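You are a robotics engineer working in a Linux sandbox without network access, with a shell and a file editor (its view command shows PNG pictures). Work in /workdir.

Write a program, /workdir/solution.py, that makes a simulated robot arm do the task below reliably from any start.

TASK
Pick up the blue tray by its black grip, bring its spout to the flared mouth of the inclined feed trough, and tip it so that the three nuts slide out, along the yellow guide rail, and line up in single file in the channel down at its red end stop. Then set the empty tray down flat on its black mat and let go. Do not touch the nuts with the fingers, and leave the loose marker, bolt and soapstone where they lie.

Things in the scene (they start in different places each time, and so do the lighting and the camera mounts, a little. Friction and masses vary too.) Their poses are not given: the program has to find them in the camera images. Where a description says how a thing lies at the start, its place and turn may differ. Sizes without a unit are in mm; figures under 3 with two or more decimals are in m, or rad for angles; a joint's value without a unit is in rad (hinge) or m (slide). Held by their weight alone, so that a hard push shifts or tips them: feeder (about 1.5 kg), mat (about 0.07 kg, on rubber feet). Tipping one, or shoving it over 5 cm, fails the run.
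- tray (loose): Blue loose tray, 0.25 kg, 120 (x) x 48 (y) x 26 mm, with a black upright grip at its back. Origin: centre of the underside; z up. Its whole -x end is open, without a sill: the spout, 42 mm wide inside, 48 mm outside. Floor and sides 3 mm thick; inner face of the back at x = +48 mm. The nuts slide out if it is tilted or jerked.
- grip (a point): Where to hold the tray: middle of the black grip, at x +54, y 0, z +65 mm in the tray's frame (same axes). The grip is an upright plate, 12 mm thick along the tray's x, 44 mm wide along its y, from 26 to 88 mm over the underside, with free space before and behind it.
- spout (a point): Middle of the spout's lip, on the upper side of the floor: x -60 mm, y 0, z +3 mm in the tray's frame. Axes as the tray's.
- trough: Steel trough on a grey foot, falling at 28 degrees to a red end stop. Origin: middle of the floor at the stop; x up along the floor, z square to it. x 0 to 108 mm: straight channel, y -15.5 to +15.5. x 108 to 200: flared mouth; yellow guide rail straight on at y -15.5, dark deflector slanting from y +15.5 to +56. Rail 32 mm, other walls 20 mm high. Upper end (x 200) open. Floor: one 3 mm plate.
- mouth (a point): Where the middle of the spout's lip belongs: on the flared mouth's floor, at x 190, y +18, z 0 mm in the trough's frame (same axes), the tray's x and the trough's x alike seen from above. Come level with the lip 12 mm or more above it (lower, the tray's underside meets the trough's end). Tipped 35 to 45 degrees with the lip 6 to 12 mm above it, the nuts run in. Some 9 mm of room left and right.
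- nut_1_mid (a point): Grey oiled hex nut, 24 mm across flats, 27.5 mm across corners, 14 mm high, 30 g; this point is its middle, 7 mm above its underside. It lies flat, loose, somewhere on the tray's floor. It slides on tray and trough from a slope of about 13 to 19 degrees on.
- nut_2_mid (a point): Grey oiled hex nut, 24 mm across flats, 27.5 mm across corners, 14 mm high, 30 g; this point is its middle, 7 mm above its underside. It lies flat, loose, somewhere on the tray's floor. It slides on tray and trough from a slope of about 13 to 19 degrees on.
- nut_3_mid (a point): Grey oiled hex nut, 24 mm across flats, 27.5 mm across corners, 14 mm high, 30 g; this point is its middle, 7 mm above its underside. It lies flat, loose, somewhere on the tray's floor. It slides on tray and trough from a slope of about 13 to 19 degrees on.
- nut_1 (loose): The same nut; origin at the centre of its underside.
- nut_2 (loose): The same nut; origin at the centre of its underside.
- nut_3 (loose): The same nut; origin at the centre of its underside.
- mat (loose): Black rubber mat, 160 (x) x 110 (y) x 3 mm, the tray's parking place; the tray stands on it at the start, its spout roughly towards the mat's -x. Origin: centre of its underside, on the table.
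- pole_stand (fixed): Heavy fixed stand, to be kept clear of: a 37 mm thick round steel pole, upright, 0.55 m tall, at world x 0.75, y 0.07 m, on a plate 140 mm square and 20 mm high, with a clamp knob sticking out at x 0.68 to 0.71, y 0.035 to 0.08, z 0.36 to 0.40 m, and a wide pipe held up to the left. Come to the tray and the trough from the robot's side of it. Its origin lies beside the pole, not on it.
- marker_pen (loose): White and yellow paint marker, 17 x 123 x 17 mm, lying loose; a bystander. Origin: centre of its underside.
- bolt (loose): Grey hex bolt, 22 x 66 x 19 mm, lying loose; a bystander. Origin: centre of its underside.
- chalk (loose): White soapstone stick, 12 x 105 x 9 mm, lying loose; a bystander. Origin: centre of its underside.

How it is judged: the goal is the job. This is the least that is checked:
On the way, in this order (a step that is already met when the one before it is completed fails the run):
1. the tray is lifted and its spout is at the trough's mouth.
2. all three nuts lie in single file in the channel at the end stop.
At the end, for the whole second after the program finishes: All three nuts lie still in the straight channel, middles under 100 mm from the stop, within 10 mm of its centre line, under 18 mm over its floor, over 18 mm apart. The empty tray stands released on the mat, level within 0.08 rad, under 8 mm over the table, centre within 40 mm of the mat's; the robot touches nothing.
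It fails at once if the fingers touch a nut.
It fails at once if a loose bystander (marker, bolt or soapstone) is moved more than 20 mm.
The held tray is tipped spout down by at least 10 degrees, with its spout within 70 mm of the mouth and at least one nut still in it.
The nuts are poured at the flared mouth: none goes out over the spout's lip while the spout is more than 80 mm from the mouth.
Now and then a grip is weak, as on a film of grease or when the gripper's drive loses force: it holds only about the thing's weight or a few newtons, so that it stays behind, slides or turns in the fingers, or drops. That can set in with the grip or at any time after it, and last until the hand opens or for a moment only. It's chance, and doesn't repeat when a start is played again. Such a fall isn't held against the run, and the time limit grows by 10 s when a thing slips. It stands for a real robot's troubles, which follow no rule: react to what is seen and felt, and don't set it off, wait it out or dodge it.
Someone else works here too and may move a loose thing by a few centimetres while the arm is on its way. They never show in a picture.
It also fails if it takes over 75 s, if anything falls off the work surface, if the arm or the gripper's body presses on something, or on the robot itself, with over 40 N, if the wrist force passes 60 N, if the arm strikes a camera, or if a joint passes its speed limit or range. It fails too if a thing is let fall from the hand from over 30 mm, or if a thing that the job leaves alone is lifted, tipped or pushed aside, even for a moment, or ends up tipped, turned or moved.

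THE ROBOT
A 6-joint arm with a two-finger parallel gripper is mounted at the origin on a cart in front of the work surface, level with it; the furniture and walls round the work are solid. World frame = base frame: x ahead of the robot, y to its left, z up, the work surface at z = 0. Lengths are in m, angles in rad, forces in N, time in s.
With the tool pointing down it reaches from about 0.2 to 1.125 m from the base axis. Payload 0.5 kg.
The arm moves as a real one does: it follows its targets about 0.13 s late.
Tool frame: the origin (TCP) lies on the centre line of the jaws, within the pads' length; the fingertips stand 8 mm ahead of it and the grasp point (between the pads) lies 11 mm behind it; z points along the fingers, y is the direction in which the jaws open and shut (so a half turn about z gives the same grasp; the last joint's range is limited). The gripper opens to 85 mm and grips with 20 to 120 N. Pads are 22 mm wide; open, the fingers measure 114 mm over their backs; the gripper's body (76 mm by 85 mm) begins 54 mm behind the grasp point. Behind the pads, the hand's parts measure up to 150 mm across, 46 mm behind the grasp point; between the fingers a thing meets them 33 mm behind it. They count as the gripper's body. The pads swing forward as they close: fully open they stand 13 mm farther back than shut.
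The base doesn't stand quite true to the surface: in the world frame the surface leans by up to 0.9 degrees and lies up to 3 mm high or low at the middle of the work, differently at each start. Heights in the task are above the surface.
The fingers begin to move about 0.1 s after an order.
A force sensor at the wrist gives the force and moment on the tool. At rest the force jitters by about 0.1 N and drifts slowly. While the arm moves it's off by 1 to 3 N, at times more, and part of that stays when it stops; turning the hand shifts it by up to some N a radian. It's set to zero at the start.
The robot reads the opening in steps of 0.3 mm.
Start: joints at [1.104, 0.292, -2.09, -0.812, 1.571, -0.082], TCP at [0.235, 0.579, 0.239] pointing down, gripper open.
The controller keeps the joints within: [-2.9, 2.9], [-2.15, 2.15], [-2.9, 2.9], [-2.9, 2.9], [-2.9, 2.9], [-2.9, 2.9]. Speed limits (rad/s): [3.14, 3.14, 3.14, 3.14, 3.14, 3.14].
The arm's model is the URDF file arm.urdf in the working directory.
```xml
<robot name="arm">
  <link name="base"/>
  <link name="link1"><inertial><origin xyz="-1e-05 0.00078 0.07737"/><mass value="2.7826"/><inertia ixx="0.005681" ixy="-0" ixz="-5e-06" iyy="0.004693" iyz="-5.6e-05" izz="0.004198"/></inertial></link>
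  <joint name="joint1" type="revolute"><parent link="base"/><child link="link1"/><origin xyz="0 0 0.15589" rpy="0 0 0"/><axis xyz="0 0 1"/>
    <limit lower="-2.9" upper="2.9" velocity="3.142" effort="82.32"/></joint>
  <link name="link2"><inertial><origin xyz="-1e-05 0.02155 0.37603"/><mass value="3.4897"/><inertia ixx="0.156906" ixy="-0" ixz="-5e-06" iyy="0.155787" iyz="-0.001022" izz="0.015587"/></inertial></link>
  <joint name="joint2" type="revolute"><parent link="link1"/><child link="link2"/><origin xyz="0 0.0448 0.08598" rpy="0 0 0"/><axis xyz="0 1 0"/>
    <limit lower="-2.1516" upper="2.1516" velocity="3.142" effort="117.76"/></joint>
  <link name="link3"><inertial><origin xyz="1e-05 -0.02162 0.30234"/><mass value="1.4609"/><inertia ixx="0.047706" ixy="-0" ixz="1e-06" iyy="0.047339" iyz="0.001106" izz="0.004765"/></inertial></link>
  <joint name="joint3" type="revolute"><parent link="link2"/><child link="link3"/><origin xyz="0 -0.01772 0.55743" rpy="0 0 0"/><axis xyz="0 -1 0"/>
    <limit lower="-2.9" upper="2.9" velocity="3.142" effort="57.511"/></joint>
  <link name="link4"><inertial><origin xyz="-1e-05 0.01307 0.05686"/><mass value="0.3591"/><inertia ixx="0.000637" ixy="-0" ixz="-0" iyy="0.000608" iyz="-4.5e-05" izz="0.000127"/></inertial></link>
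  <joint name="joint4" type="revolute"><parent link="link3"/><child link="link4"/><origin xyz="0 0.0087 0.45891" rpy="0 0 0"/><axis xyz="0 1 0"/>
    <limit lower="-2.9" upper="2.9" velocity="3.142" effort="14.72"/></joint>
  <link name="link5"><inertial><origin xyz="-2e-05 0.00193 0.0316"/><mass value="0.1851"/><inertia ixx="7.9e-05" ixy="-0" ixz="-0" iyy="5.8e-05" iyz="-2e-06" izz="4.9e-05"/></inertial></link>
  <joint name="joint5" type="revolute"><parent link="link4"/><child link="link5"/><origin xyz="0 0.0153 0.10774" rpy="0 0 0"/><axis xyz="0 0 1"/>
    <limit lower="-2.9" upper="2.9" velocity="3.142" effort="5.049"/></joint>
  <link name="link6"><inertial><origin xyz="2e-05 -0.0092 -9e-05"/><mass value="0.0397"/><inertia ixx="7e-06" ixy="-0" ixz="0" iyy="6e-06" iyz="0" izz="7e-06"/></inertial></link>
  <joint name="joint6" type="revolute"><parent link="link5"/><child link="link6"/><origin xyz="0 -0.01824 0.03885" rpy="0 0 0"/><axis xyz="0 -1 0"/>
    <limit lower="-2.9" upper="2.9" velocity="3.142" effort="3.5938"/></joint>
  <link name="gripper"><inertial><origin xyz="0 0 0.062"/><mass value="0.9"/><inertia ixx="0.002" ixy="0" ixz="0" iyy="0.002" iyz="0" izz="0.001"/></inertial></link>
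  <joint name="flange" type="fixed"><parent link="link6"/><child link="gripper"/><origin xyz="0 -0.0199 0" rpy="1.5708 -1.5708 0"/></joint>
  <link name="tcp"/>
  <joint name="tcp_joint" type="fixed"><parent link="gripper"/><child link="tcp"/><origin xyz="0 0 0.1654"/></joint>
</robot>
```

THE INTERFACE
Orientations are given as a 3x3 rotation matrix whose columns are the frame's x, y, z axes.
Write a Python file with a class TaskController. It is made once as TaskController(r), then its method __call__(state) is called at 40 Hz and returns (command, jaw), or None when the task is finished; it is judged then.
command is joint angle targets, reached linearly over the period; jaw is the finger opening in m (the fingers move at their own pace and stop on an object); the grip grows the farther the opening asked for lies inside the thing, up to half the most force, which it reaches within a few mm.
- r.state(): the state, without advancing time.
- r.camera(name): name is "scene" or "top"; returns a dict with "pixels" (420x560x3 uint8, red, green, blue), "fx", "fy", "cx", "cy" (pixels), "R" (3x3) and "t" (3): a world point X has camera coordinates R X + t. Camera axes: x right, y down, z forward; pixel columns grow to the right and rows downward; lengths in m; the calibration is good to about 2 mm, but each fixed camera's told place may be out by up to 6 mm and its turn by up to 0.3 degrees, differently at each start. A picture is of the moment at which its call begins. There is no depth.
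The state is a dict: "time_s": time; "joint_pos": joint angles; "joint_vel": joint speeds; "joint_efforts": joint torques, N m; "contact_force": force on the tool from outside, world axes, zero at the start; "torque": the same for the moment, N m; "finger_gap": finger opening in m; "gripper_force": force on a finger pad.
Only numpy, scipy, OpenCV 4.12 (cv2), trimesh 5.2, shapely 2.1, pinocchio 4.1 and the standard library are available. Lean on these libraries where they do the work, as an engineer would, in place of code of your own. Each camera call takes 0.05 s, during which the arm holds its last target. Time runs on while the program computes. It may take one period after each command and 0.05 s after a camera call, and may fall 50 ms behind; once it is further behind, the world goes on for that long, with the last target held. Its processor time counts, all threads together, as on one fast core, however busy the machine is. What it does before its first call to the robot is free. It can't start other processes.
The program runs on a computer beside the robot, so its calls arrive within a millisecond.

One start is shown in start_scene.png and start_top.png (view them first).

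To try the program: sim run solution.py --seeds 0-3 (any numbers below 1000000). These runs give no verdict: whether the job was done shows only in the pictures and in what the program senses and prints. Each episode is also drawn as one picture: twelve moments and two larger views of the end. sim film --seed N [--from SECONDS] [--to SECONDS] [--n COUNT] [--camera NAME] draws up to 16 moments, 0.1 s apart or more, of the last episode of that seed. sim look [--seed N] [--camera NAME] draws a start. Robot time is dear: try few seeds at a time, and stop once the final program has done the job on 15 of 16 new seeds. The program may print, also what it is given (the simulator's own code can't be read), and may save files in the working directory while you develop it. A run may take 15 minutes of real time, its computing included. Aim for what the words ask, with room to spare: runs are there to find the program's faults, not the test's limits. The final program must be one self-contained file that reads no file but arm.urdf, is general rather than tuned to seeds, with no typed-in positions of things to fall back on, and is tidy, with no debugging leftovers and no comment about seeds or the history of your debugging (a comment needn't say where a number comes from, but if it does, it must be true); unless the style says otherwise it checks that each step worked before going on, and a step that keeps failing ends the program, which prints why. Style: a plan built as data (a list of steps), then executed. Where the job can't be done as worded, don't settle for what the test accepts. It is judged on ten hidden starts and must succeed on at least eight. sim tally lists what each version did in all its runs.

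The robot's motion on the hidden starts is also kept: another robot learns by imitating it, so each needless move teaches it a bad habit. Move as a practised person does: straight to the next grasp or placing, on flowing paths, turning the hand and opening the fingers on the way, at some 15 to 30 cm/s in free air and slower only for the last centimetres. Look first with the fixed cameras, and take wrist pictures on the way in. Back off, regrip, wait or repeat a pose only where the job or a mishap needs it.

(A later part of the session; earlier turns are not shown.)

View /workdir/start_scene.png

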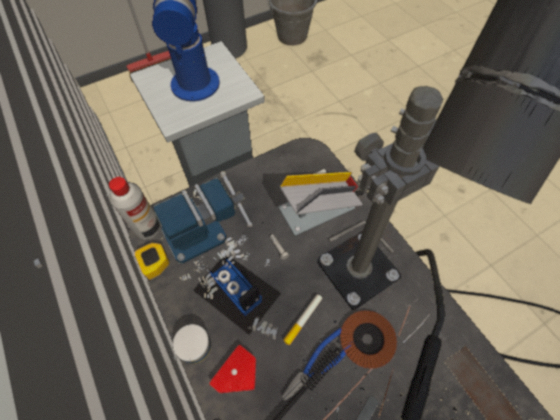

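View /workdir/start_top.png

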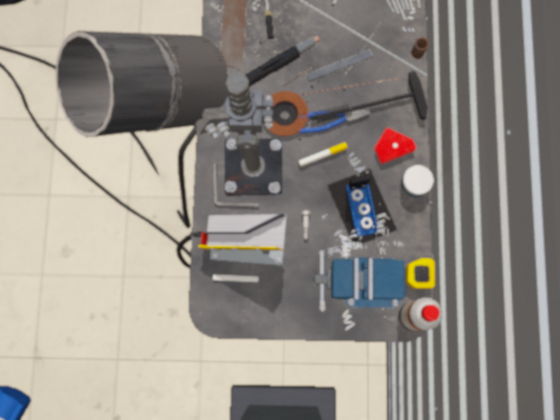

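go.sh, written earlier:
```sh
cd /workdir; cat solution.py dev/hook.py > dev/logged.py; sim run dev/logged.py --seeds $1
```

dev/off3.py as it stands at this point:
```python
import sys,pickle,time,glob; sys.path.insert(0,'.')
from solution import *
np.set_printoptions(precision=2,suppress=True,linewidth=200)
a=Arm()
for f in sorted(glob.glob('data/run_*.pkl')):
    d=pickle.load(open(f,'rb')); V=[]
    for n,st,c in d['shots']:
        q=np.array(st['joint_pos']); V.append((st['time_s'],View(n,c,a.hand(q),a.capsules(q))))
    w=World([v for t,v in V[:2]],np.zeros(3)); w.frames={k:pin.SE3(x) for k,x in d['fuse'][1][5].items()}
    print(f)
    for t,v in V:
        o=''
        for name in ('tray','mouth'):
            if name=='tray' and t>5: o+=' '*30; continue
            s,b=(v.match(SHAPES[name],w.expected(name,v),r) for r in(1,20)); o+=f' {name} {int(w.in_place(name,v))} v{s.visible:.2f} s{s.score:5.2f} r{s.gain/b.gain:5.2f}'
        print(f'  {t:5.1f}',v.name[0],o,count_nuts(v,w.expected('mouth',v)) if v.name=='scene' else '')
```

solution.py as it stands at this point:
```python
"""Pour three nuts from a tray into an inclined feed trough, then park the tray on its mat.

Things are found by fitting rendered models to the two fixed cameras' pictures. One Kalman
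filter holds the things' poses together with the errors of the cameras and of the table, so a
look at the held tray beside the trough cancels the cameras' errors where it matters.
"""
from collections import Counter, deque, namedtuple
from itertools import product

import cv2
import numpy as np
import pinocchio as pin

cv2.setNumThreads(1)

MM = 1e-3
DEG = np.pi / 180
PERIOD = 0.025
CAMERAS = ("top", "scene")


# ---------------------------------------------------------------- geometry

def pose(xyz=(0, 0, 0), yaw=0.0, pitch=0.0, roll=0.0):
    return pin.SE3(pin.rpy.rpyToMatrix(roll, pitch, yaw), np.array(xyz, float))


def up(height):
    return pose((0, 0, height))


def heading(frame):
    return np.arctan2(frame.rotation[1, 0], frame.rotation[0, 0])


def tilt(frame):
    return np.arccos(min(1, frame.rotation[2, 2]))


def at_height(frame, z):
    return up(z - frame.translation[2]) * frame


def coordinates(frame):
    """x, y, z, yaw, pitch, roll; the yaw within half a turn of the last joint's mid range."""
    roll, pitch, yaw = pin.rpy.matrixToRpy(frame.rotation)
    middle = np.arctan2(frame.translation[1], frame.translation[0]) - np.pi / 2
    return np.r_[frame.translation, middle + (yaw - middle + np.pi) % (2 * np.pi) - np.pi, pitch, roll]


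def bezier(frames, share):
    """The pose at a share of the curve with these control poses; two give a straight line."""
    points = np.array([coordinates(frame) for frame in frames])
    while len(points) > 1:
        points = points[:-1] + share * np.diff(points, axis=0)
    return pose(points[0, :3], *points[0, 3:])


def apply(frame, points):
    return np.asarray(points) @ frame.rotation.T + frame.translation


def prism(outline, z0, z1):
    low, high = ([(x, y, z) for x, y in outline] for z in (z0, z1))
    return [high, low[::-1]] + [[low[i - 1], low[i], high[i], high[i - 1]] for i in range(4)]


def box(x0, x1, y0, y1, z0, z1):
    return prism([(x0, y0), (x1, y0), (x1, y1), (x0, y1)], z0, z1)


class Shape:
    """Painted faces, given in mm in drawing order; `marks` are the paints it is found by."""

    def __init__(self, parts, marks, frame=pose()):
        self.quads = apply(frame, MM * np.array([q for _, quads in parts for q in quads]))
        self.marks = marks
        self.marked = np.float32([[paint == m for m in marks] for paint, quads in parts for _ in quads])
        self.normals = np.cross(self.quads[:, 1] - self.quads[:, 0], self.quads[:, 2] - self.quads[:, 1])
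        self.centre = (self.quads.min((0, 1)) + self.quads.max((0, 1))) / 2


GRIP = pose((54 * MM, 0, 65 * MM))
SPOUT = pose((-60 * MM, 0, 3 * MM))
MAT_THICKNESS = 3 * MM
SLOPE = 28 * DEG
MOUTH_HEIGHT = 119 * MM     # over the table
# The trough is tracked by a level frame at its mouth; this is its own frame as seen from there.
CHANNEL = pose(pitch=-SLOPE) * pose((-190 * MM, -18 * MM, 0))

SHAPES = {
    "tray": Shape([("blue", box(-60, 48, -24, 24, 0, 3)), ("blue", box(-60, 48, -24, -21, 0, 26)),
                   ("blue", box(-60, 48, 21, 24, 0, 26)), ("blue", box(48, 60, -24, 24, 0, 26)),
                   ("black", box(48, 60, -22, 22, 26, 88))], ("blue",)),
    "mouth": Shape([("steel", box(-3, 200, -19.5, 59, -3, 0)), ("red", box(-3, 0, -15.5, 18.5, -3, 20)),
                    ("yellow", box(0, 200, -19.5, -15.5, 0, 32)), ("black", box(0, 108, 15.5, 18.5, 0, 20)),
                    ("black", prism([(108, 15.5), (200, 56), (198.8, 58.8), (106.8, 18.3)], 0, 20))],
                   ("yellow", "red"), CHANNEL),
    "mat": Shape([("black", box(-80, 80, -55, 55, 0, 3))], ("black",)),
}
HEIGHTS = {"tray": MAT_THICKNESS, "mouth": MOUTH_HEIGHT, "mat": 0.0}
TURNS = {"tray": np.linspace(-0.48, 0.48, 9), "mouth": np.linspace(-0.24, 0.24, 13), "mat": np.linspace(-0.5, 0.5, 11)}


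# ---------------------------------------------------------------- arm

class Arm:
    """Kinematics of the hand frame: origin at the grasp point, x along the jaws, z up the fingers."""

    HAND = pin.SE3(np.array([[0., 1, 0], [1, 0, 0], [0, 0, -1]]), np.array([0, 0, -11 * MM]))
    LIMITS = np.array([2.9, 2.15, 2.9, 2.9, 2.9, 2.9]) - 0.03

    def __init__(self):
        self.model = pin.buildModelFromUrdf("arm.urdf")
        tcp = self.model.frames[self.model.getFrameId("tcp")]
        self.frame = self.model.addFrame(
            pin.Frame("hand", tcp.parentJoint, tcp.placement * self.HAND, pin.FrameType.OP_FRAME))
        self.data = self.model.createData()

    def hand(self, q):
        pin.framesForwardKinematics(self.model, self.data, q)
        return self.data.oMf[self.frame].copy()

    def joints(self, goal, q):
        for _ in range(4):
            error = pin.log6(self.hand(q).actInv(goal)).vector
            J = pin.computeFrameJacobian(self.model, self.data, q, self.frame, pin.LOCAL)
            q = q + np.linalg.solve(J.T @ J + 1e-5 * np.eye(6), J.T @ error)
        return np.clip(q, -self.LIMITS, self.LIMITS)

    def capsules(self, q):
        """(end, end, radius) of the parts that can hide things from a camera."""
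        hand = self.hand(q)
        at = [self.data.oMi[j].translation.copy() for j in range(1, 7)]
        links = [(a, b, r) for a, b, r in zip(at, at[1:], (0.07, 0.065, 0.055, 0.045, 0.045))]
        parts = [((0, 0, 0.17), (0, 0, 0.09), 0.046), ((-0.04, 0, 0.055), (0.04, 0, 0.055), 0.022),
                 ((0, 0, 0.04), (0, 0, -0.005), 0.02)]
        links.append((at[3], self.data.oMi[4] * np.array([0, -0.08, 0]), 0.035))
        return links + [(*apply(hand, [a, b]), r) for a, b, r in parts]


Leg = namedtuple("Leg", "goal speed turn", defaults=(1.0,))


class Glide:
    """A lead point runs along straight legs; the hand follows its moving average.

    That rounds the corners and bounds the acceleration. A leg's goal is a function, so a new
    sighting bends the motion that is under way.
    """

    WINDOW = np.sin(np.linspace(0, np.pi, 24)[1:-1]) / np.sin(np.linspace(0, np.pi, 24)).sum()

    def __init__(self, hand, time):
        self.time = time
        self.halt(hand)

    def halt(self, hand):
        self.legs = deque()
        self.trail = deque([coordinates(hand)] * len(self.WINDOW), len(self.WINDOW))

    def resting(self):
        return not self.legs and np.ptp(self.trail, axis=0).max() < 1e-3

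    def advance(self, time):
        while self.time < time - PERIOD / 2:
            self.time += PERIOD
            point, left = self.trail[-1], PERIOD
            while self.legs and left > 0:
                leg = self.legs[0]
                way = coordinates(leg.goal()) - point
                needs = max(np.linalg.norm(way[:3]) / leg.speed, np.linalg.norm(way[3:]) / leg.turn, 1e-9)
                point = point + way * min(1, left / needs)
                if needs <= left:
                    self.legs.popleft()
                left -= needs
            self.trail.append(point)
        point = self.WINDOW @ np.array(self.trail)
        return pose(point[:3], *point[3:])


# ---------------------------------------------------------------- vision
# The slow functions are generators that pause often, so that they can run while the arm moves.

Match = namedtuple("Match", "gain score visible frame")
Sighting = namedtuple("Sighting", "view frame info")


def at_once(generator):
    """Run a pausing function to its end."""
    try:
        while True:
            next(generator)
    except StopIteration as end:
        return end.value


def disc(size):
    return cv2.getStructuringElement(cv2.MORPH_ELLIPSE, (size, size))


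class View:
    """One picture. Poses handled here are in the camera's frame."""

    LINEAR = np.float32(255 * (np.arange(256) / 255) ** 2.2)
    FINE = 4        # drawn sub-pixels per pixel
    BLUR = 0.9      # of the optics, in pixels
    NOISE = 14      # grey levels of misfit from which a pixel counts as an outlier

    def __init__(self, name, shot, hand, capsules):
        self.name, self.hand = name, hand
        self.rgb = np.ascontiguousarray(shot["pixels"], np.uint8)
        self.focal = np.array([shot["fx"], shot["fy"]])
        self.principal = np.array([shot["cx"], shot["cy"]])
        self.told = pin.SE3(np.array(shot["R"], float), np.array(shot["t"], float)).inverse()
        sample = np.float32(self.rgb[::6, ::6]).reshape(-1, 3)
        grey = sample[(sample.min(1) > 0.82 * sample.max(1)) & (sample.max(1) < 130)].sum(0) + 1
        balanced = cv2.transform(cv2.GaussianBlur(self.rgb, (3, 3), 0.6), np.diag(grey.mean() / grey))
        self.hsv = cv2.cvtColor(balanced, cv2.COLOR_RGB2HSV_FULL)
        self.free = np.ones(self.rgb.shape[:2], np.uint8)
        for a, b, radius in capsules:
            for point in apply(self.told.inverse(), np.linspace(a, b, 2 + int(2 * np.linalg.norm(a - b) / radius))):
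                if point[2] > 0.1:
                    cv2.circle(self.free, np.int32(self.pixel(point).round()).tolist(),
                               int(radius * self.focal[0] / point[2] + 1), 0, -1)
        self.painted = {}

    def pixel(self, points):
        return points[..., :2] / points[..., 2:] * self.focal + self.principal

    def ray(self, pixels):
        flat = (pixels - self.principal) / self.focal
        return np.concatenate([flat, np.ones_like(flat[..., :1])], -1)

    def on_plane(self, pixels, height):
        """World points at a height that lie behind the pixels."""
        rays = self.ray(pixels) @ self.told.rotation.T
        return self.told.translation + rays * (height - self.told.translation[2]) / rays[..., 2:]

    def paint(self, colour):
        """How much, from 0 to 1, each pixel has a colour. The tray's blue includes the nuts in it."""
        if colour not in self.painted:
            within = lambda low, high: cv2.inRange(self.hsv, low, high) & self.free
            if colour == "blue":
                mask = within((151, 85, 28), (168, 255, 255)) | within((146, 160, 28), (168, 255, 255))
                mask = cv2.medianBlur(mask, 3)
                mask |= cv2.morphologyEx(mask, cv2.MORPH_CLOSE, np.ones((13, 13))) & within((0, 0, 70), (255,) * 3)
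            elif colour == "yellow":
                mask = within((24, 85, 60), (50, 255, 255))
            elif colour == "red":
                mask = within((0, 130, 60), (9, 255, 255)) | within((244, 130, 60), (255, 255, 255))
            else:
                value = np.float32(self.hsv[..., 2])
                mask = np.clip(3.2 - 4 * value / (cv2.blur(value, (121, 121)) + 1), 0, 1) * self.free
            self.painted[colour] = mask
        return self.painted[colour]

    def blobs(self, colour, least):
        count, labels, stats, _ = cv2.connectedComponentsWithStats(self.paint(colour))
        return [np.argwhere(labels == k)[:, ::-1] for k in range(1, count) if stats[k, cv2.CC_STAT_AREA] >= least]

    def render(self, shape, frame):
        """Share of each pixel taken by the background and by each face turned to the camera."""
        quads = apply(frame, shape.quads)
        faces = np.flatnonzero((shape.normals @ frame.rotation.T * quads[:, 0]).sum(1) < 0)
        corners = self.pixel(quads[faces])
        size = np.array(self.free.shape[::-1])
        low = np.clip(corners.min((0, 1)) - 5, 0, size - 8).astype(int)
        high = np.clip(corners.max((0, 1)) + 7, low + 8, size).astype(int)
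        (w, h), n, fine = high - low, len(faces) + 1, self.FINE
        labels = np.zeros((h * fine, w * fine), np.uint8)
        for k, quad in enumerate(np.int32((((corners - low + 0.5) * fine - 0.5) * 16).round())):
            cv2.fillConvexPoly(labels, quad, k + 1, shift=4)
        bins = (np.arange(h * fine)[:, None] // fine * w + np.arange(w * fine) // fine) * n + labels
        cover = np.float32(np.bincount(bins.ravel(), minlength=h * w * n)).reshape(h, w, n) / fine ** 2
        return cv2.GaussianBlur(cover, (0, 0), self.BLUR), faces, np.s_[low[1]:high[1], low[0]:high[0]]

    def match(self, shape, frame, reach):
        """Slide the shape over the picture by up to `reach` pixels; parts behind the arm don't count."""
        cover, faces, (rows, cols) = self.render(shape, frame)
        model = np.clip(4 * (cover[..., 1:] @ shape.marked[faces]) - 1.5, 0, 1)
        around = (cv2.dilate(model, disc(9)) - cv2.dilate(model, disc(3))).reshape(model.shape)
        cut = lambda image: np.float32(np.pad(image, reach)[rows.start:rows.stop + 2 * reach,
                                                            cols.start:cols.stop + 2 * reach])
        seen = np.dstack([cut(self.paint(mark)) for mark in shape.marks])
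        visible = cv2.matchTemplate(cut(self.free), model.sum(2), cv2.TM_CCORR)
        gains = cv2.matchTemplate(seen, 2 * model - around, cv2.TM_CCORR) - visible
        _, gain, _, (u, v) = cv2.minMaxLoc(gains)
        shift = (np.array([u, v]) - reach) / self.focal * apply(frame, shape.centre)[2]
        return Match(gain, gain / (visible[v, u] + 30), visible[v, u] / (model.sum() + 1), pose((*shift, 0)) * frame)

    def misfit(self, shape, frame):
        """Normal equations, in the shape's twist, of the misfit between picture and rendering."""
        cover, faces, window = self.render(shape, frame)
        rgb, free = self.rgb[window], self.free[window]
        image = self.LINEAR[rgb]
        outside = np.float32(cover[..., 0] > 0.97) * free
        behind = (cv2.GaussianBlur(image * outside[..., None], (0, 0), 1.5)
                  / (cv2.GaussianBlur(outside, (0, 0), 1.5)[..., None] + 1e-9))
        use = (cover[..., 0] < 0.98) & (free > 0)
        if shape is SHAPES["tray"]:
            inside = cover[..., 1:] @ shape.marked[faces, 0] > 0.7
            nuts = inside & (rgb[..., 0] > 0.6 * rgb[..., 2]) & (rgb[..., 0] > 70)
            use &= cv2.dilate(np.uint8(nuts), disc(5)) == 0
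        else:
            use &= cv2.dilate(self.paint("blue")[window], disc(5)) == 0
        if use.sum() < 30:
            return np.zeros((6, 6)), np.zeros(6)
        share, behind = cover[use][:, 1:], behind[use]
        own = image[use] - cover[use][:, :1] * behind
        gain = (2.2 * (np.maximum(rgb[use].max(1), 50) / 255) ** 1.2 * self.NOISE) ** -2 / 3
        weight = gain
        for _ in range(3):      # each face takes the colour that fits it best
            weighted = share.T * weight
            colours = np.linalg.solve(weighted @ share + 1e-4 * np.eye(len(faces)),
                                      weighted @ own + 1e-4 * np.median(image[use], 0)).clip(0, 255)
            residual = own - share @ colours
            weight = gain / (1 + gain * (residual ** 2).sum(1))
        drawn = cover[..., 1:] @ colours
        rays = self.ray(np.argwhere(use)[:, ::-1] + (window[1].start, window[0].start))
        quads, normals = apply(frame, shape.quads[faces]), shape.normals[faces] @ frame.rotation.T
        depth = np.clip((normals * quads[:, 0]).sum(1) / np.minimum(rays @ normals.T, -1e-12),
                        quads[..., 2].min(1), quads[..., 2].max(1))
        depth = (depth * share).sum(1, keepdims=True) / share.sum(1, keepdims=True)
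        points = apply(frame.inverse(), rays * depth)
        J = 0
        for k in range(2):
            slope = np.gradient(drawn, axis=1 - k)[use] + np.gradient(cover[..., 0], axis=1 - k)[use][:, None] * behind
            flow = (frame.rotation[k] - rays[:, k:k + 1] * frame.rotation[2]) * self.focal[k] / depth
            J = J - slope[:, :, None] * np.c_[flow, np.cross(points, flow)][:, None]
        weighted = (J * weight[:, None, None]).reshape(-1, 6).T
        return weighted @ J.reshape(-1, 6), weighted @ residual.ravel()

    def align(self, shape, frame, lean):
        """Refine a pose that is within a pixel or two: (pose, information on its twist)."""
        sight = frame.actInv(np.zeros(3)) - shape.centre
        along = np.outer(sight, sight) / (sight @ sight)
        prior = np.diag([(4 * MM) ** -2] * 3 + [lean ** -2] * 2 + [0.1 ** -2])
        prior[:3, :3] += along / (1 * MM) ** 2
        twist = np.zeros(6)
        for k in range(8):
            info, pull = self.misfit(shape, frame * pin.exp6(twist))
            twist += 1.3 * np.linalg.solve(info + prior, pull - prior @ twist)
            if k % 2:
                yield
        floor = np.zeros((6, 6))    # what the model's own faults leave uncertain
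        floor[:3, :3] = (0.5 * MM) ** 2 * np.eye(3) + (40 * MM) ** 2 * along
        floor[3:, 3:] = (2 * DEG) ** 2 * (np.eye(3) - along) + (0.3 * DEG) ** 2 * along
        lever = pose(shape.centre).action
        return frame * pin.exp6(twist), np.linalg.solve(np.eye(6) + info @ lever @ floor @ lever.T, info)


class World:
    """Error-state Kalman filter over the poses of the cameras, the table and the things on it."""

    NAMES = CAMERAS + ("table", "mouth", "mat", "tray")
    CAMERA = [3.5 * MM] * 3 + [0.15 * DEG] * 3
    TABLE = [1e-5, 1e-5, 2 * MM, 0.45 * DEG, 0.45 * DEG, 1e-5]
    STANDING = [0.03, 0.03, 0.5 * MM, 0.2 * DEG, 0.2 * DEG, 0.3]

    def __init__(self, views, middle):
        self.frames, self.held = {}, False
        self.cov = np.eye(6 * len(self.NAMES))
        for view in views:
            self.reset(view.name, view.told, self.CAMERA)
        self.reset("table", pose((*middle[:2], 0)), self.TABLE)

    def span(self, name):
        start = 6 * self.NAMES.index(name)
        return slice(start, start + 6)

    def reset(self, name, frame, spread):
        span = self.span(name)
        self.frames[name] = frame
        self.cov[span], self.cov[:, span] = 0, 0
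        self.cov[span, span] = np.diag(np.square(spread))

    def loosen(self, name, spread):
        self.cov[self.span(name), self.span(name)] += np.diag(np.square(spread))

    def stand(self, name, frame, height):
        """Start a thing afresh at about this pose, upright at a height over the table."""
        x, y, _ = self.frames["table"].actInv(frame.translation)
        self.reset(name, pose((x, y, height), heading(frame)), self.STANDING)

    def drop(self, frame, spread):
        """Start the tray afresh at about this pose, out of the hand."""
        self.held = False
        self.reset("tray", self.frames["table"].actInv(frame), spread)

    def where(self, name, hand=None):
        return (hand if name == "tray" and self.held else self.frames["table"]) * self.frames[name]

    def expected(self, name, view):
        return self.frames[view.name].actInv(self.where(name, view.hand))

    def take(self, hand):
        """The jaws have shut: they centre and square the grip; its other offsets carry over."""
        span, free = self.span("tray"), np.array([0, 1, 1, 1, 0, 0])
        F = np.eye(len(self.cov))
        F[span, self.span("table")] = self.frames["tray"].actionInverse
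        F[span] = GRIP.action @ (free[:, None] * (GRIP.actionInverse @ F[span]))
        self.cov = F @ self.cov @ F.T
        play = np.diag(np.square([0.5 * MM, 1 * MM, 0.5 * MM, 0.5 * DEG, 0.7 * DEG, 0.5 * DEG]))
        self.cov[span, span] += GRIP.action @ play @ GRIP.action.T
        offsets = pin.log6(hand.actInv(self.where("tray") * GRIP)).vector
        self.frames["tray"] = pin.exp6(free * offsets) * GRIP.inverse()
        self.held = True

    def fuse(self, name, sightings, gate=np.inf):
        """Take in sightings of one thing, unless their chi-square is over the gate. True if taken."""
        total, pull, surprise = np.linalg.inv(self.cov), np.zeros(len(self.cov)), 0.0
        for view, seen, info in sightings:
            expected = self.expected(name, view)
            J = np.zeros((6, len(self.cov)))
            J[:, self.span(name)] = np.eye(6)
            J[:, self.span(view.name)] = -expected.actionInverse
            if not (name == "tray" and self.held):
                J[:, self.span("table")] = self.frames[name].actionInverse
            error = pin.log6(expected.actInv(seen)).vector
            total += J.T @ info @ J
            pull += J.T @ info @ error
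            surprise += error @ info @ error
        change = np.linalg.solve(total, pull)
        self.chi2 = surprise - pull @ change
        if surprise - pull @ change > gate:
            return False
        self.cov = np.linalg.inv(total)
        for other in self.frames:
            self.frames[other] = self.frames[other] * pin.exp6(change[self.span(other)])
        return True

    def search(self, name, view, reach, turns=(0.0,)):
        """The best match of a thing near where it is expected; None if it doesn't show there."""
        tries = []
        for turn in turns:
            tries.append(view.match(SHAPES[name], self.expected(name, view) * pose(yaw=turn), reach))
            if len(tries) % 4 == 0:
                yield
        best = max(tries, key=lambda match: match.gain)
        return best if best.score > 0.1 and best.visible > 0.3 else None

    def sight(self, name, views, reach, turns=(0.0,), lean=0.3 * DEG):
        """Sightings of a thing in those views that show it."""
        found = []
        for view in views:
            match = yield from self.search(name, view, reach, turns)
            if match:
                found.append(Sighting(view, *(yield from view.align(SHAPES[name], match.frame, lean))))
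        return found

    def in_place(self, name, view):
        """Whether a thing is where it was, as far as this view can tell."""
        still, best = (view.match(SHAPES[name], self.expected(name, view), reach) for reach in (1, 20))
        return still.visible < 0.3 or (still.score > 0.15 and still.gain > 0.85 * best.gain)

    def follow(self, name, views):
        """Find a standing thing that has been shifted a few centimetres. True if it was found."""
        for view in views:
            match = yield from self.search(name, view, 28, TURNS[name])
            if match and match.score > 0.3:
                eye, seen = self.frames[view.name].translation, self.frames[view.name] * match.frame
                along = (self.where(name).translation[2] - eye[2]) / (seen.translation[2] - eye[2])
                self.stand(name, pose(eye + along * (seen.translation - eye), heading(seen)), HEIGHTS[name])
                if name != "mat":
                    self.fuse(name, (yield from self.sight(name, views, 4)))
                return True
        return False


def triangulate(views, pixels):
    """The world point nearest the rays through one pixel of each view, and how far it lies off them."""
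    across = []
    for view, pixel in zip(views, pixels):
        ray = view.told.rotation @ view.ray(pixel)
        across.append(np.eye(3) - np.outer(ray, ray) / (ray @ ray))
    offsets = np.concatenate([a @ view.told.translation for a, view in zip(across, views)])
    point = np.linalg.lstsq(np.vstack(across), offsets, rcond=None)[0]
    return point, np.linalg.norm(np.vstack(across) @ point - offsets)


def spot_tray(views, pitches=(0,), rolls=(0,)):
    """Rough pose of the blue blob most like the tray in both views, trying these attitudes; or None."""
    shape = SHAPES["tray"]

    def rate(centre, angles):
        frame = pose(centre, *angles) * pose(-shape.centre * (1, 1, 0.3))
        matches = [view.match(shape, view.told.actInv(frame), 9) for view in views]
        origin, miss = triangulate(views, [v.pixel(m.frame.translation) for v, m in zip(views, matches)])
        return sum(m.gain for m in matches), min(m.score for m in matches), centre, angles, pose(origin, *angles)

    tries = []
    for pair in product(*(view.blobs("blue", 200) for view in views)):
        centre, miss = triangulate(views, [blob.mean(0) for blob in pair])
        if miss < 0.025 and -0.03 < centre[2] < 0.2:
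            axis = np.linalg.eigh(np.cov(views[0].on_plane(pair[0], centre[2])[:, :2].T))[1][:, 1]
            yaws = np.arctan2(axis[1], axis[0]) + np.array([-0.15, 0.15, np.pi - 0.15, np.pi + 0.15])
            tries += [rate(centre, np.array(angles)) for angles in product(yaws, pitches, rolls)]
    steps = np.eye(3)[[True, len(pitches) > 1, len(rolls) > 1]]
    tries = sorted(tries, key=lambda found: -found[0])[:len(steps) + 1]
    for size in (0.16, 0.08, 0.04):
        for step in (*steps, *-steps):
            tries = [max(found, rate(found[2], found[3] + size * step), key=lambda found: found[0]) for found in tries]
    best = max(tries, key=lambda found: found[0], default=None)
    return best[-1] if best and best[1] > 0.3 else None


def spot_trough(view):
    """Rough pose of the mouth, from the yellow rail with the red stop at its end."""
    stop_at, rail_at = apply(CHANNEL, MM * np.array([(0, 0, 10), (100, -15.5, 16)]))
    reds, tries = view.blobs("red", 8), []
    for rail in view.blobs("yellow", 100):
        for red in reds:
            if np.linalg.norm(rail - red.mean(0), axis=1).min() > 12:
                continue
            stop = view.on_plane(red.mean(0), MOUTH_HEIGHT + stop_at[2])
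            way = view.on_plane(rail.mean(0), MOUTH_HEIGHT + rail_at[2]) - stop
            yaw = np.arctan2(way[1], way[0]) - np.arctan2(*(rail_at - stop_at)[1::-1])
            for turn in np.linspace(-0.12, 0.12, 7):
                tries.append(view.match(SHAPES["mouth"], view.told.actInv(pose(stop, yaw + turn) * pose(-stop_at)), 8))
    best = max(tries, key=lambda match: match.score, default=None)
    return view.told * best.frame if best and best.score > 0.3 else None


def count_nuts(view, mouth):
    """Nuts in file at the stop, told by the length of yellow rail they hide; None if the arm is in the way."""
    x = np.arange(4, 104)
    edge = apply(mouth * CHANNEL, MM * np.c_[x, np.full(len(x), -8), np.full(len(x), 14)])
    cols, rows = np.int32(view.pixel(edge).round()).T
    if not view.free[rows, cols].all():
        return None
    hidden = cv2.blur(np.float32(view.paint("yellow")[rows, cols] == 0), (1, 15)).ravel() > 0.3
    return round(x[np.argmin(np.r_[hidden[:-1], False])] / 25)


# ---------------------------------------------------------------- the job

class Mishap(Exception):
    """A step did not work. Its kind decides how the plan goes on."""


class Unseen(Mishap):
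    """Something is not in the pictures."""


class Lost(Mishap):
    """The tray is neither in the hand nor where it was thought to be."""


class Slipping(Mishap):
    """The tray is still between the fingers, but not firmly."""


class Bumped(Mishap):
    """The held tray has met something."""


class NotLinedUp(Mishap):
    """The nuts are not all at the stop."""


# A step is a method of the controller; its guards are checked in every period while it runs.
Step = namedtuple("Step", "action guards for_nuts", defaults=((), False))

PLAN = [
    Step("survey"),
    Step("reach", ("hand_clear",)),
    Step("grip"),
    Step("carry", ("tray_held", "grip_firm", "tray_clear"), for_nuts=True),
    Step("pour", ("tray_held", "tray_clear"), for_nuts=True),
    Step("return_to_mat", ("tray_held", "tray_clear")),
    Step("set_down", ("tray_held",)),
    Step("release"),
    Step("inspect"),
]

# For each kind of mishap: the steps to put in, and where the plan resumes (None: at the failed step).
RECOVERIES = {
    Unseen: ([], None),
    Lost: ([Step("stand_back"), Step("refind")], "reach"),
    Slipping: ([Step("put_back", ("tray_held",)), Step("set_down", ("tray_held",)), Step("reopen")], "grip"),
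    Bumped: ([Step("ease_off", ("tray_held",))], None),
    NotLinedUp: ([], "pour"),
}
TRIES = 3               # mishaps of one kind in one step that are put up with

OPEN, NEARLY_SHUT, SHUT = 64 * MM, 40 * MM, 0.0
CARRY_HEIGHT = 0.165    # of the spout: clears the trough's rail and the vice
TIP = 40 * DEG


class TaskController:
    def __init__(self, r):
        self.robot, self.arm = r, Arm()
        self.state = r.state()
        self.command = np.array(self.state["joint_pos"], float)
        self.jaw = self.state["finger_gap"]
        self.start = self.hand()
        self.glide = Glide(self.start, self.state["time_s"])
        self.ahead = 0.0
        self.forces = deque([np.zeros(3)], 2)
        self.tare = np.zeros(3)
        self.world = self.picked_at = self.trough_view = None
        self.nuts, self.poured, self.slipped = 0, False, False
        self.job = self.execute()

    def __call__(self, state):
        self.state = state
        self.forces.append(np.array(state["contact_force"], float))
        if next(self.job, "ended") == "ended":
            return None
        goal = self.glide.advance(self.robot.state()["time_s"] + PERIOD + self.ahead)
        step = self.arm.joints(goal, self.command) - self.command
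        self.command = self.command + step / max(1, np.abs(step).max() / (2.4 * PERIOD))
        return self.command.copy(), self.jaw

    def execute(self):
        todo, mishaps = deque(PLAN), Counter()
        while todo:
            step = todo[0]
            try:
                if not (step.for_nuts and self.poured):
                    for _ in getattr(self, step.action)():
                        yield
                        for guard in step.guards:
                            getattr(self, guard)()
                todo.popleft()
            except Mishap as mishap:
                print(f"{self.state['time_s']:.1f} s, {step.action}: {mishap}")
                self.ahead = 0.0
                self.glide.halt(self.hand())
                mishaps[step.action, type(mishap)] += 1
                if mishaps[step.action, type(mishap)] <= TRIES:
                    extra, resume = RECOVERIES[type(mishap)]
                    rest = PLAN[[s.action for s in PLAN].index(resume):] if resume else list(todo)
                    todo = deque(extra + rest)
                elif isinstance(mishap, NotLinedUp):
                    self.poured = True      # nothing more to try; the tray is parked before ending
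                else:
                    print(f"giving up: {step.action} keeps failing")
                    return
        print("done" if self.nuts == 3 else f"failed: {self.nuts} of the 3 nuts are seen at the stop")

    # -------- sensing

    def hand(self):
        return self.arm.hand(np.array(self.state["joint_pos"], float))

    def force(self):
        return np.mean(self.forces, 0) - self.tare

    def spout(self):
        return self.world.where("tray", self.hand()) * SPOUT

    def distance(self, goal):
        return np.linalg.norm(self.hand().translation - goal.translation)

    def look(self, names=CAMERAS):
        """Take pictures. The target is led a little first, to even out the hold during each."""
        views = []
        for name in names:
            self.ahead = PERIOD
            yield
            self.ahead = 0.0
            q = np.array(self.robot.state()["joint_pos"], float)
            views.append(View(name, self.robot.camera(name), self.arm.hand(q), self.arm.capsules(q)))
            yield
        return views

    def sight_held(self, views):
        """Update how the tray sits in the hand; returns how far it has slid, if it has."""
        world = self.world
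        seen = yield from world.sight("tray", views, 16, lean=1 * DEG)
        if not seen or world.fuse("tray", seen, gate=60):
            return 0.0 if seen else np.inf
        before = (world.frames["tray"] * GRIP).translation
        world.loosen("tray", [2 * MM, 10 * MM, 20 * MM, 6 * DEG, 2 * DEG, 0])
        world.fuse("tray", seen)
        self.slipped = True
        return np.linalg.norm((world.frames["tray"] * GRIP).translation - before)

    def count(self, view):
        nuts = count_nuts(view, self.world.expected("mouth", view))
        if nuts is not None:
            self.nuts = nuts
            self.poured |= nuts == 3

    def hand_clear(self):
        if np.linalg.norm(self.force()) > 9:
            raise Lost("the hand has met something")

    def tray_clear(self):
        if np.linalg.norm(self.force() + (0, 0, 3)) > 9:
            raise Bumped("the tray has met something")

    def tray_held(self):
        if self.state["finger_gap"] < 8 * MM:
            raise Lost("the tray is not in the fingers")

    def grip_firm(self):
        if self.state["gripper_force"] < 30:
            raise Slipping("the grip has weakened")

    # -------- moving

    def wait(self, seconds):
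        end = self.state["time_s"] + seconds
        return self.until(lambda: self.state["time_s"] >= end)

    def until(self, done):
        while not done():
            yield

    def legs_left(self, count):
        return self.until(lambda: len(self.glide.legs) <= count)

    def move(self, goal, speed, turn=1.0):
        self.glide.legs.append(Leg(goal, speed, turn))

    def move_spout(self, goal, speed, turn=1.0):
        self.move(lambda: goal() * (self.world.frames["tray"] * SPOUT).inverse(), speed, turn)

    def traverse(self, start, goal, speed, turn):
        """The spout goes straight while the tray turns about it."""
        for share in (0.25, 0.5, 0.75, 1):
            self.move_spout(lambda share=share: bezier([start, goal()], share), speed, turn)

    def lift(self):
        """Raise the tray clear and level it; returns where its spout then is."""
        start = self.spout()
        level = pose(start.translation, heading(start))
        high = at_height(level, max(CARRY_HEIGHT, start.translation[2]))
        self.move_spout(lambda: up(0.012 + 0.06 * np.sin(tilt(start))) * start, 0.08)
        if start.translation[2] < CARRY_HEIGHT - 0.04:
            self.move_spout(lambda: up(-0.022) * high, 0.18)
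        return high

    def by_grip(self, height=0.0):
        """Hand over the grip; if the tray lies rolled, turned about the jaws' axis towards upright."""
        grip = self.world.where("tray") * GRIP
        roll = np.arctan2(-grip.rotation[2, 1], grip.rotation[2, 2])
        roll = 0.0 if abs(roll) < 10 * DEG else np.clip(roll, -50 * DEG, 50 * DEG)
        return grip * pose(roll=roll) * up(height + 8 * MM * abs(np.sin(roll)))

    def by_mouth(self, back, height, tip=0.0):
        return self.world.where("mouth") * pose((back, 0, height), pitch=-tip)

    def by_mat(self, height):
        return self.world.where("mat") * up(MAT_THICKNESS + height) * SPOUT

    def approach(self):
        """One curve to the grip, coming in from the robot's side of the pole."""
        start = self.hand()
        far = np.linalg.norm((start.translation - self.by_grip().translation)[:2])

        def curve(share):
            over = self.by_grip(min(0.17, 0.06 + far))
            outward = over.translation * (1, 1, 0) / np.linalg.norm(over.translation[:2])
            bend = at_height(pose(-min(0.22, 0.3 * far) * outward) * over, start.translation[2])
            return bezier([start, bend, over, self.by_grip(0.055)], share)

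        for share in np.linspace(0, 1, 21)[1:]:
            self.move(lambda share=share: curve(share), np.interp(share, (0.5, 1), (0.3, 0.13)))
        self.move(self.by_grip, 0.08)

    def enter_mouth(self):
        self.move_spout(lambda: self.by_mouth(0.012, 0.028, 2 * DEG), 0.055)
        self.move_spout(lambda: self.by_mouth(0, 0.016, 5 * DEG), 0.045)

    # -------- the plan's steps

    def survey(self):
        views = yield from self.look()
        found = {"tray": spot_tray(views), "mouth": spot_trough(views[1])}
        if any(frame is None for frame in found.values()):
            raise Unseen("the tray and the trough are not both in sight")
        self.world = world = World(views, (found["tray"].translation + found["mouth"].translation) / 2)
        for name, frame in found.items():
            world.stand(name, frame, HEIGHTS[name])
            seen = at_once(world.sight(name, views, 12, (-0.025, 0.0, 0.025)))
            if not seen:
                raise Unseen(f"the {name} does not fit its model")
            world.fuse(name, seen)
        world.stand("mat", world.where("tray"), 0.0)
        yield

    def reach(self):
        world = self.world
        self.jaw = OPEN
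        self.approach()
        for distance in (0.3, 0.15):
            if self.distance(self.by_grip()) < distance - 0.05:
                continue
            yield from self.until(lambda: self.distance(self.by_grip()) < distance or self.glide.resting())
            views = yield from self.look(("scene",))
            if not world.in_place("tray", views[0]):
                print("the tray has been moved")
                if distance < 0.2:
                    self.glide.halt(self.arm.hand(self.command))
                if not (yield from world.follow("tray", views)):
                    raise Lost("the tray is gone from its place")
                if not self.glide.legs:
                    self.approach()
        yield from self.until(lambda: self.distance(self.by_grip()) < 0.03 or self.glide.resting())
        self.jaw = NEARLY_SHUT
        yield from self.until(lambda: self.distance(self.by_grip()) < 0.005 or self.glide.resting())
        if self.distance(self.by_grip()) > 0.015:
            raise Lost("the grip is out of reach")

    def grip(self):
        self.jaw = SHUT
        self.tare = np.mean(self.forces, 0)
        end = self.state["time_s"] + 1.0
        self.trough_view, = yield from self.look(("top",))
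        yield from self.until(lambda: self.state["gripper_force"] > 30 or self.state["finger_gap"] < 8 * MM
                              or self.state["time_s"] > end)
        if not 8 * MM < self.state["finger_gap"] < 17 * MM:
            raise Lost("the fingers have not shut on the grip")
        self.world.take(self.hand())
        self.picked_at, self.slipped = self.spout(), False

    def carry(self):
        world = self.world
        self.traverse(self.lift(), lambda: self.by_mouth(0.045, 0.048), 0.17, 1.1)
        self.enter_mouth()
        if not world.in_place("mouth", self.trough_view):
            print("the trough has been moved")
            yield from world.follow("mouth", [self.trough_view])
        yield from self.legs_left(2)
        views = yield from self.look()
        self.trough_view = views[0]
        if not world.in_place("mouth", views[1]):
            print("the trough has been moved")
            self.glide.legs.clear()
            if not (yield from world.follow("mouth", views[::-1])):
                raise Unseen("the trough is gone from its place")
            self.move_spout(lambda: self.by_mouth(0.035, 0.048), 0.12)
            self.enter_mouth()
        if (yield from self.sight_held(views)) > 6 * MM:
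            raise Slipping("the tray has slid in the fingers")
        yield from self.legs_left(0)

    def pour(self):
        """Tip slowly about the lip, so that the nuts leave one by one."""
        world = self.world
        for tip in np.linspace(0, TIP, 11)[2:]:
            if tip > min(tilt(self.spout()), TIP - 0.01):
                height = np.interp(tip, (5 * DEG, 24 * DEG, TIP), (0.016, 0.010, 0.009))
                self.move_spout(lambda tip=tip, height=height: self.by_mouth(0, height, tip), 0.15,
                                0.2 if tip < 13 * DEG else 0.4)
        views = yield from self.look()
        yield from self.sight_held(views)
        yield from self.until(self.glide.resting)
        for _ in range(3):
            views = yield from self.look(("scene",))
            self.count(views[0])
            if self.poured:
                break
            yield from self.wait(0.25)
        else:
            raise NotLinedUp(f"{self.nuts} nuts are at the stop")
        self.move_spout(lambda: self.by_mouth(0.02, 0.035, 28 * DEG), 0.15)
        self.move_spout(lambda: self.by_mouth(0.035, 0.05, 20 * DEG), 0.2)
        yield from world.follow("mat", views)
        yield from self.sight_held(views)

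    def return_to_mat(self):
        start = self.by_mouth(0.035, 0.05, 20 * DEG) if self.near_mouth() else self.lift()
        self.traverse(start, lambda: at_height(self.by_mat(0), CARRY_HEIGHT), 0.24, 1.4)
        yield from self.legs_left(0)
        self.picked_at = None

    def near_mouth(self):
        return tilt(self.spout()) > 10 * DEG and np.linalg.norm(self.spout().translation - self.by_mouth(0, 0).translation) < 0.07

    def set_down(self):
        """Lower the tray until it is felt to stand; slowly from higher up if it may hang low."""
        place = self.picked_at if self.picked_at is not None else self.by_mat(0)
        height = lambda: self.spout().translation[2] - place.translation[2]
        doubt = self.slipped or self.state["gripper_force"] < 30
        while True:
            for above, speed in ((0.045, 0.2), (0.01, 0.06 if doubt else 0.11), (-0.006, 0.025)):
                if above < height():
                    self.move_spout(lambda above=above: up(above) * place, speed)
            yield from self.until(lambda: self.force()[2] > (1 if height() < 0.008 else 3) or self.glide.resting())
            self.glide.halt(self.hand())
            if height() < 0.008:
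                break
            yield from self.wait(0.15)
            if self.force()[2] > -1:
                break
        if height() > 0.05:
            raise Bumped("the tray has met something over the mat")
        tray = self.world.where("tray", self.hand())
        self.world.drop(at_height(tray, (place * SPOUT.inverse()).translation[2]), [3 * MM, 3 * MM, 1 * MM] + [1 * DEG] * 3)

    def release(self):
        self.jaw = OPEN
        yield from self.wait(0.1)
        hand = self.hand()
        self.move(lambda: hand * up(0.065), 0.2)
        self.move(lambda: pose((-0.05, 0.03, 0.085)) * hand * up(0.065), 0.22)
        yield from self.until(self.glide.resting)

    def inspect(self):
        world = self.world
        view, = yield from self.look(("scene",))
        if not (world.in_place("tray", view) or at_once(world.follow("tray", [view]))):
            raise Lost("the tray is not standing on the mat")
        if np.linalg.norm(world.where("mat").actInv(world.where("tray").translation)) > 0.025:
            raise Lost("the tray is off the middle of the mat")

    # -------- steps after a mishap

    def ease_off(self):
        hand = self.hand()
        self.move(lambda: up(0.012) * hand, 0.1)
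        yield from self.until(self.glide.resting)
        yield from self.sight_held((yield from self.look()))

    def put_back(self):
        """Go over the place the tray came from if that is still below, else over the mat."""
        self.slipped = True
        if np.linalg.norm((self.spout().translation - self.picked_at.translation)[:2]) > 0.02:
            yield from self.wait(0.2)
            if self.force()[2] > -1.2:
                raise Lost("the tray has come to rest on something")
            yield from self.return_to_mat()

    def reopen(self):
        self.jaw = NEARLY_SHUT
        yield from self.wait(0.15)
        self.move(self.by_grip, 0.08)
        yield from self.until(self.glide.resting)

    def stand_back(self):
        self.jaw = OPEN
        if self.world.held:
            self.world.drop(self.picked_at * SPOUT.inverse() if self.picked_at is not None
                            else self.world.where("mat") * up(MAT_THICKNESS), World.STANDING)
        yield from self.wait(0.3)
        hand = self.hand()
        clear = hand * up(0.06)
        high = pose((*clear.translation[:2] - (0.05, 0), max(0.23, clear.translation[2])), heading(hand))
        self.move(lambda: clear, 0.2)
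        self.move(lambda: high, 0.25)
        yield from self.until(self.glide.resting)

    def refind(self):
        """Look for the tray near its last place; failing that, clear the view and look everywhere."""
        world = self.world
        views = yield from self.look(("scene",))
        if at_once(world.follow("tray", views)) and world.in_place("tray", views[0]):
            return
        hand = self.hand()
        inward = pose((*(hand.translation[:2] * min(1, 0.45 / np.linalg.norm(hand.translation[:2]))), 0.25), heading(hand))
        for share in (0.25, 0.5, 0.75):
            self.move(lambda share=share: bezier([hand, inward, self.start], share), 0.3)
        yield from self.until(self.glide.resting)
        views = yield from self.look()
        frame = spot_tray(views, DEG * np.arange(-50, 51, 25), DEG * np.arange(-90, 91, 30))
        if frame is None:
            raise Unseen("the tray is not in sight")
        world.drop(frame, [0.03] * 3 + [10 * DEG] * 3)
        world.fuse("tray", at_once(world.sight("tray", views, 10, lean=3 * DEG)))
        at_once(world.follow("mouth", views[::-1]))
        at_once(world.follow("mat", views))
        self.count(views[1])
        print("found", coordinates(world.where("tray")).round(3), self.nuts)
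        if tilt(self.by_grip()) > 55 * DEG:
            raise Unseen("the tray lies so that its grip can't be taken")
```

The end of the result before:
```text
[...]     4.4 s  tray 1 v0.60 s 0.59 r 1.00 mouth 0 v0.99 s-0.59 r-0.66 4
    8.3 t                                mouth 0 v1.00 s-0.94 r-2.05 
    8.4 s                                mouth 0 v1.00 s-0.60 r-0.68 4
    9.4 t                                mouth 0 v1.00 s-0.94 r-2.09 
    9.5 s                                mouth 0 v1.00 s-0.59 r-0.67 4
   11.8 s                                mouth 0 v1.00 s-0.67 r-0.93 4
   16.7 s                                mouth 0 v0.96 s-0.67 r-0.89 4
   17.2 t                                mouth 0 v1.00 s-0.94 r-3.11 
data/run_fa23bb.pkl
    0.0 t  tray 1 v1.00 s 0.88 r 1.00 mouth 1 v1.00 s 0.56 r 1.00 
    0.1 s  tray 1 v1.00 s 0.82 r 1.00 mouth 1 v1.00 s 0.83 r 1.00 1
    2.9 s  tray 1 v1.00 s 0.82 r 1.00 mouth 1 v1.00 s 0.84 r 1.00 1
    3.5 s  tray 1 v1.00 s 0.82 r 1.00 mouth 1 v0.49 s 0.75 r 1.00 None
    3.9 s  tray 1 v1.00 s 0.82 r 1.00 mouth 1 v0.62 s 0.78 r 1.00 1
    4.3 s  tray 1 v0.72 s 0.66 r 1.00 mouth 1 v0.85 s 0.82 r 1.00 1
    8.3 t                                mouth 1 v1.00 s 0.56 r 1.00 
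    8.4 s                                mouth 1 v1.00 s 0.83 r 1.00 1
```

```bash
cd /workdir; python3 - <<'E'
s=open('solution.py').read()
s=s.replace("x = np.arange(4, 104)","x = np.arange(10, 104)")
s=s.replace('''    hidden = cv2.blur(np.float32(view.paint("yellow")[rows, cols] == 0), (1, 15)).ravel() > 0.3''','''    bare = (view.paint("yellow") | view.paint("red"))[rows, cols]
    hidden = cv2.blur(np.float32(bare == 0), (1, 15)).ravel() > 0.35''')
s=s.replace("0.85 * best.gain","0.93 * best.gain")
open('solution.py','w').write(s)
E
sed 's|    return round(x\[np.argmin(np.r_\[hidden\[:-1\], False\])\] / 25)|    return x[np.argmin(np.r_[hidden[:-1], False])]|' solution.py > /tmp/sol2.py; sed 's|from solution|sys.path.insert(0,"/tmp"); from sol2|' dev/off3.py > /tmp/o3.py; python3 /tmp/o3.py | grep -E ' s  |data' | awk '{printf "%s ", $NF} /data/{print ""}'; echo; bash dev/go.sh 3,4,6,7,8,9 2>&1 || true
```

```text
data/run_08a4b9.pkl 
15 15 None 15 20 15 15 77 81 data/run_26d616.pkl 
18 18 18 18 18 18 18 74 74 data/run_7499b5.pkl 
14 14 14 None None 14 14 85 None data/run_9b5476.pkl 
10 10 10 None None None 10 10 10 76 76 76 data/run_f6267e.pkl 
16 103 103 103 103 103 103 103 103 data/run_fa23bb.pkl 
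14 14 None 22 22 14 
seed 3: ran (17.41 s, 0.21 s of it while the program computed)
  peaks (forces smoothed over 0.04 s; joint_speed as a share of its limit): {'wrist_N': 7.56, 'joint_speed': 0.47}; upsets: ['feeder was moved 25 mm at 2.2 s']
  printed:
      fuse 0.2 tray 2 chi2 0.7
      fuse 0.2 mouth 2 chi2 8.1
    the trough has been moved
      fuse 5.51 mouth 1 chi2 0.0
      fuse 8.16 tray 2 chi2 3.5
      fuse 9.28 tray 2 chi2 9.0
      fuse 11.43 tray 1 chi2 6.1
    done
    log f6267e
seed 4: ran (18.32 s, 0.22 s of it while the program computed)
  peaks (forces smoothed over 0.04 s; joint_speed as a share of its limit): {'wrist_N': 8.21, 'joint_speed': 0.44}
  printed:
      fuse 0.2 tray 2 chi2 1.0
      fuse 0.2 mouth 2 chi2 4.2
    5.3 s, carry: the tray has met something
      fuse 8.94 tray 2 chi2 9.7
      fuse 10.02 tray 2 chi2 7.6
      fuse 12.24 tray 1 chi2 0.5
    done
    log fa23bb
seed 6: ran (17.52 s, 0.19 s of it while the program computed)
  peaks (forces smoothed over 0.04 s; joint_speed as a share of its limit): {'wrist_N': 6.31, 'joint_speed': 0.44}
  printed:
      fuse 0.2 tray 2 chi2 0.4
      fuse 0.2 mouth 2 chi2 2.0
      fuse 8.22 tray 2 chi2 3.7
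      fuse 9.32 tray 2 chi2 6.3
      fuse 11.49 tray 1 chi2 0.8
    done
    log 4f1d89
seed 7: ran (17.98 s, 0.21 s of it while the program computed)
  peaks (forces smoothed over 0.04 s; joint_speed as a share of its limit): {'wrist_N': 6.41, 'joint_speed': 0.45}
  printed:
      fuse 0.2 tray 2 chi2 1.0
      fuse 0.2 mouth 2 chi2 2.5
      fuse 8.36 tray 2 chi2 1.2
      fuse 9.41 tray 2 chi2 5.5
      fuse 11.58 tray 1 chi2 0.6
    done
    log f68d2b
seed 8: ran (16.58 s, 0.21 s of it while the program computed)
  peaks (forces smoothed over 0.04 s; joint_speed as a share of its limit): {'wrist_N': 7.75, 'joint_speed': 0.39}
  printed:
      fuse 0.2 tray 2 chi2 0.9
      fuse 0.2 mouth 2 chi2 4.1
      fuse 7.58 tray 2 chi2 4.2
      fuse 8.66 tray 2 chi2 4.9
      fuse 10.88 tray 1 chi2 3.5
    done
    log 1ace77
seed 9: ran (17.16 s, 0.21 s of it while the program computed)
  peaks (forces smoothed over 0.04 s; joint_speed as a share of its limit): {'wrist_N': 10.31, 'joint_speed': 0.44}
  printed:
      fuse 0.2 tray 2 chi2 2.3
      fuse 0.2 mouth 2 chi2 1.3
      fuse 7.78 tray 2 chi2 8.7
      fuse 8.86 tray 2 chi2 3.0
      fuse 11.08 tray 1 chi2 1.6
    done
    log 766c88
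seed 3 drawn, picture: /workdir/pics/film_24_3.png
seed 4 drawn, picture: /workdir/pics/film_24_4.png
seed 6 drawn, picture: /workdir/pics/film_24_6.png
seed 7 drawn, picture: /workdir/pics/film_24_7.png
seed 8 drawn, picture: /workdir/pics/film_24_8.png
seed 9 drawn, picture: /workdir/pics/film_24_9.png
6 run
```

```bash
cd /workdir; python3 - <<'E'
s=open('solution.py').read()
s=s.replace("return round(x[np.argmin(np.r_[hidden[:-1], False])] / 25)","return round((x[np.argmin(np.r_[hidden[:-1], False])] - 5) / 25)")
s=s.replace('''        if np.linalg.norm(self.force() + (0, 0, 3)) > 9:''','''        lifted = self.picked_at is None or self.spout().translation[2] > self.picked_at.translation[2] + 4 * MM
        if np.linalg.norm(self.force() + (0, 0, 3)) > (9 if lifted else 25):''')
open('solution.py','w').write(s)
E
cat > dev/inject.py <<'E'


_Logged = TaskController
class TaskController(_Logged):
    tg=None; over=False
    def __call__(s, st):
        o=super().__call__(st)
        if o is None or not s.rr.shots: return o
        f=FAULTS.get(_h.md5(np.asarray(s.rr.shots[0][2]['t']).tobytes()).hexdigest()[:6])
        if s.tg is None and st['gripper_force']>30: s.tg=st['time_s']
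        if f and s.tg is not None and not s.over:
            dt=st['time_s']-s.tg
            if o[1]>.02 or dt>f[0]+f[1]: s.over=True
            elif dt>f[0]: return o[0],f[2]
        return o
E
cat > dev/inj.sh <<'E'
cd /workdir; (cat solution.py dev/hook.py dev/inject.py; echo "FAULTS=$2") > dev/injected.py; sim run dev/injected.py --seeds $1 | grep -v fuse
E
bash dev/inj.sh 0,1,2,5,6,7 "{'9b5476':(0.1,.3,.014),'7499b5':(0.75,.4,.014),'26d616':(1.15,.4,.014),'08a4b9':(2.6,.4,.014),'4f1d89':(5.4,.4,.014),'f68d2b':(7.4,.4,.014)}"
```

```text
seed 0: ran (18.54 s, 0.17 s of it while the program computed)
  peaks (forces smoothed over 0.04 s; joint_speed as a share of its limit): {'wrist_N': 8.5, 'joint_speed': 0.44}
  printed:
    the trough has been moved
    5.4 s, carry: the grip has weakened
    the trough has been moved
    done
    log 9b5476
seed 1: ran (26.64 s, 1.44 s of it while the program computed)
  peaks (forces smoothed over 0.04 s; joint_speed as a share of its limit): {'wrist_N': 4.82, 'joint_speed': 0.76}
  printed:
    6.0 s, carry: the grip has weakened
    6.2 s, set_down: the tray has met something over the mat
    6.4 s, ease_off: the tray is not in the fingers
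    found [ 0.632 -0.059  0.025  0.945  0.052  1.454] 1
    14.1 s, grip: the fingers have not shut on the grip
    18.0 s, grip: the fingers have not shut on the grip
    21.7 s, grip: the fingers have not shut on the grip
    25.3 s, grip: the fingers have not shut on the grip
    giving up: grip keeps failing
    log 7499b5
seed 2: ran (27.65 s, 0.17 s of it while the program computed)
  peaks (forces smoothed over 0.04 s; joint_speed as a share of its limit): {'wrist_N': 10.53, 'joint_speed': 0.4}
  printed:
    6.5 s, carry: the grip has weakened
    7.0 s, set_down: the tray is not in the fingers
    17.1 s, pour: 0 nuts are at the stop
    18.6 s, pour: 0 nuts are at the stop
    20.2 s, pour: 0 nuts are at the stop
    21.8 s, pour: 0 nuts are at the stop
    failed: 0 of the 3 nuts are seen at the stop
    log 26d616
seed 5: ran (21.42 s, 4.72 s of it while the program computed)
  peaks (forces smoothed over 0.04 s; joint_speed as a share of its limit): {'wrist_N': 5.04, 'joint_speed': 0.35}
  printed:
    the trough has been moved
    7.9 s, carry: the grip has weakened
    8.1 s, put_back: the tray has come to rest on something
    11.9 s, refind: the tray is not in sight
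    14.4 s, refind: the tray is not in sight
    16.7 s, refind: the tray is not in sight
    18.9 s, refind: the tray is not in sight
    giving up: refind keeps failing
    log 08a4b9
seed 6: ran (18.56 s, 0.18 s of it while the program computed)
  peaks (forces smoothed over 0.04 s; joint_speed as a share of its limit): {'wrist_N': 8.66, 'joint_speed': 0.41}
  printed:
    11.4 s, pour: the tray has met something
    done
    log 4f1d89
seed 7: stopped at 25.30 s: the arm or the gripper's body pressed on something with over 40 N (arm wrist2 on pole_stand_c0) (25.3 s, 2.94 s of it while the program computed)
  peaks (forces smoothed over 0.04 s; joint_speed as a share of its limit): {'wrist_N': 11.74, 'joint_speed': 0.76}
  printed:
    13.3 s, return_to_mat: the tray is not in the fingers
    found [ 0.768 -0.272  0.017 -1.224 -0.024  1.512] 3
    18.9 s, reach: the hand has met something
    found [ 0.743 -0.276  0.021 -4.384 -0.032  1.577] 3
seed 0 drawn, picture: /workdir/pics/film_30_0.png
seed 1 drawn, picture: /workdir/pics/film_30_1.png
seed 2 drawn, picture: /workdir/pics/film_30_2.png
seed 5 drawn, picture: /workdir/pics/film_30_5.png
seed 6 drawn, picture: /workdir/pics/film_30_6.png
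seed 7 drawn, picture: /workdir/pics/film_30_7.png
6 run
```

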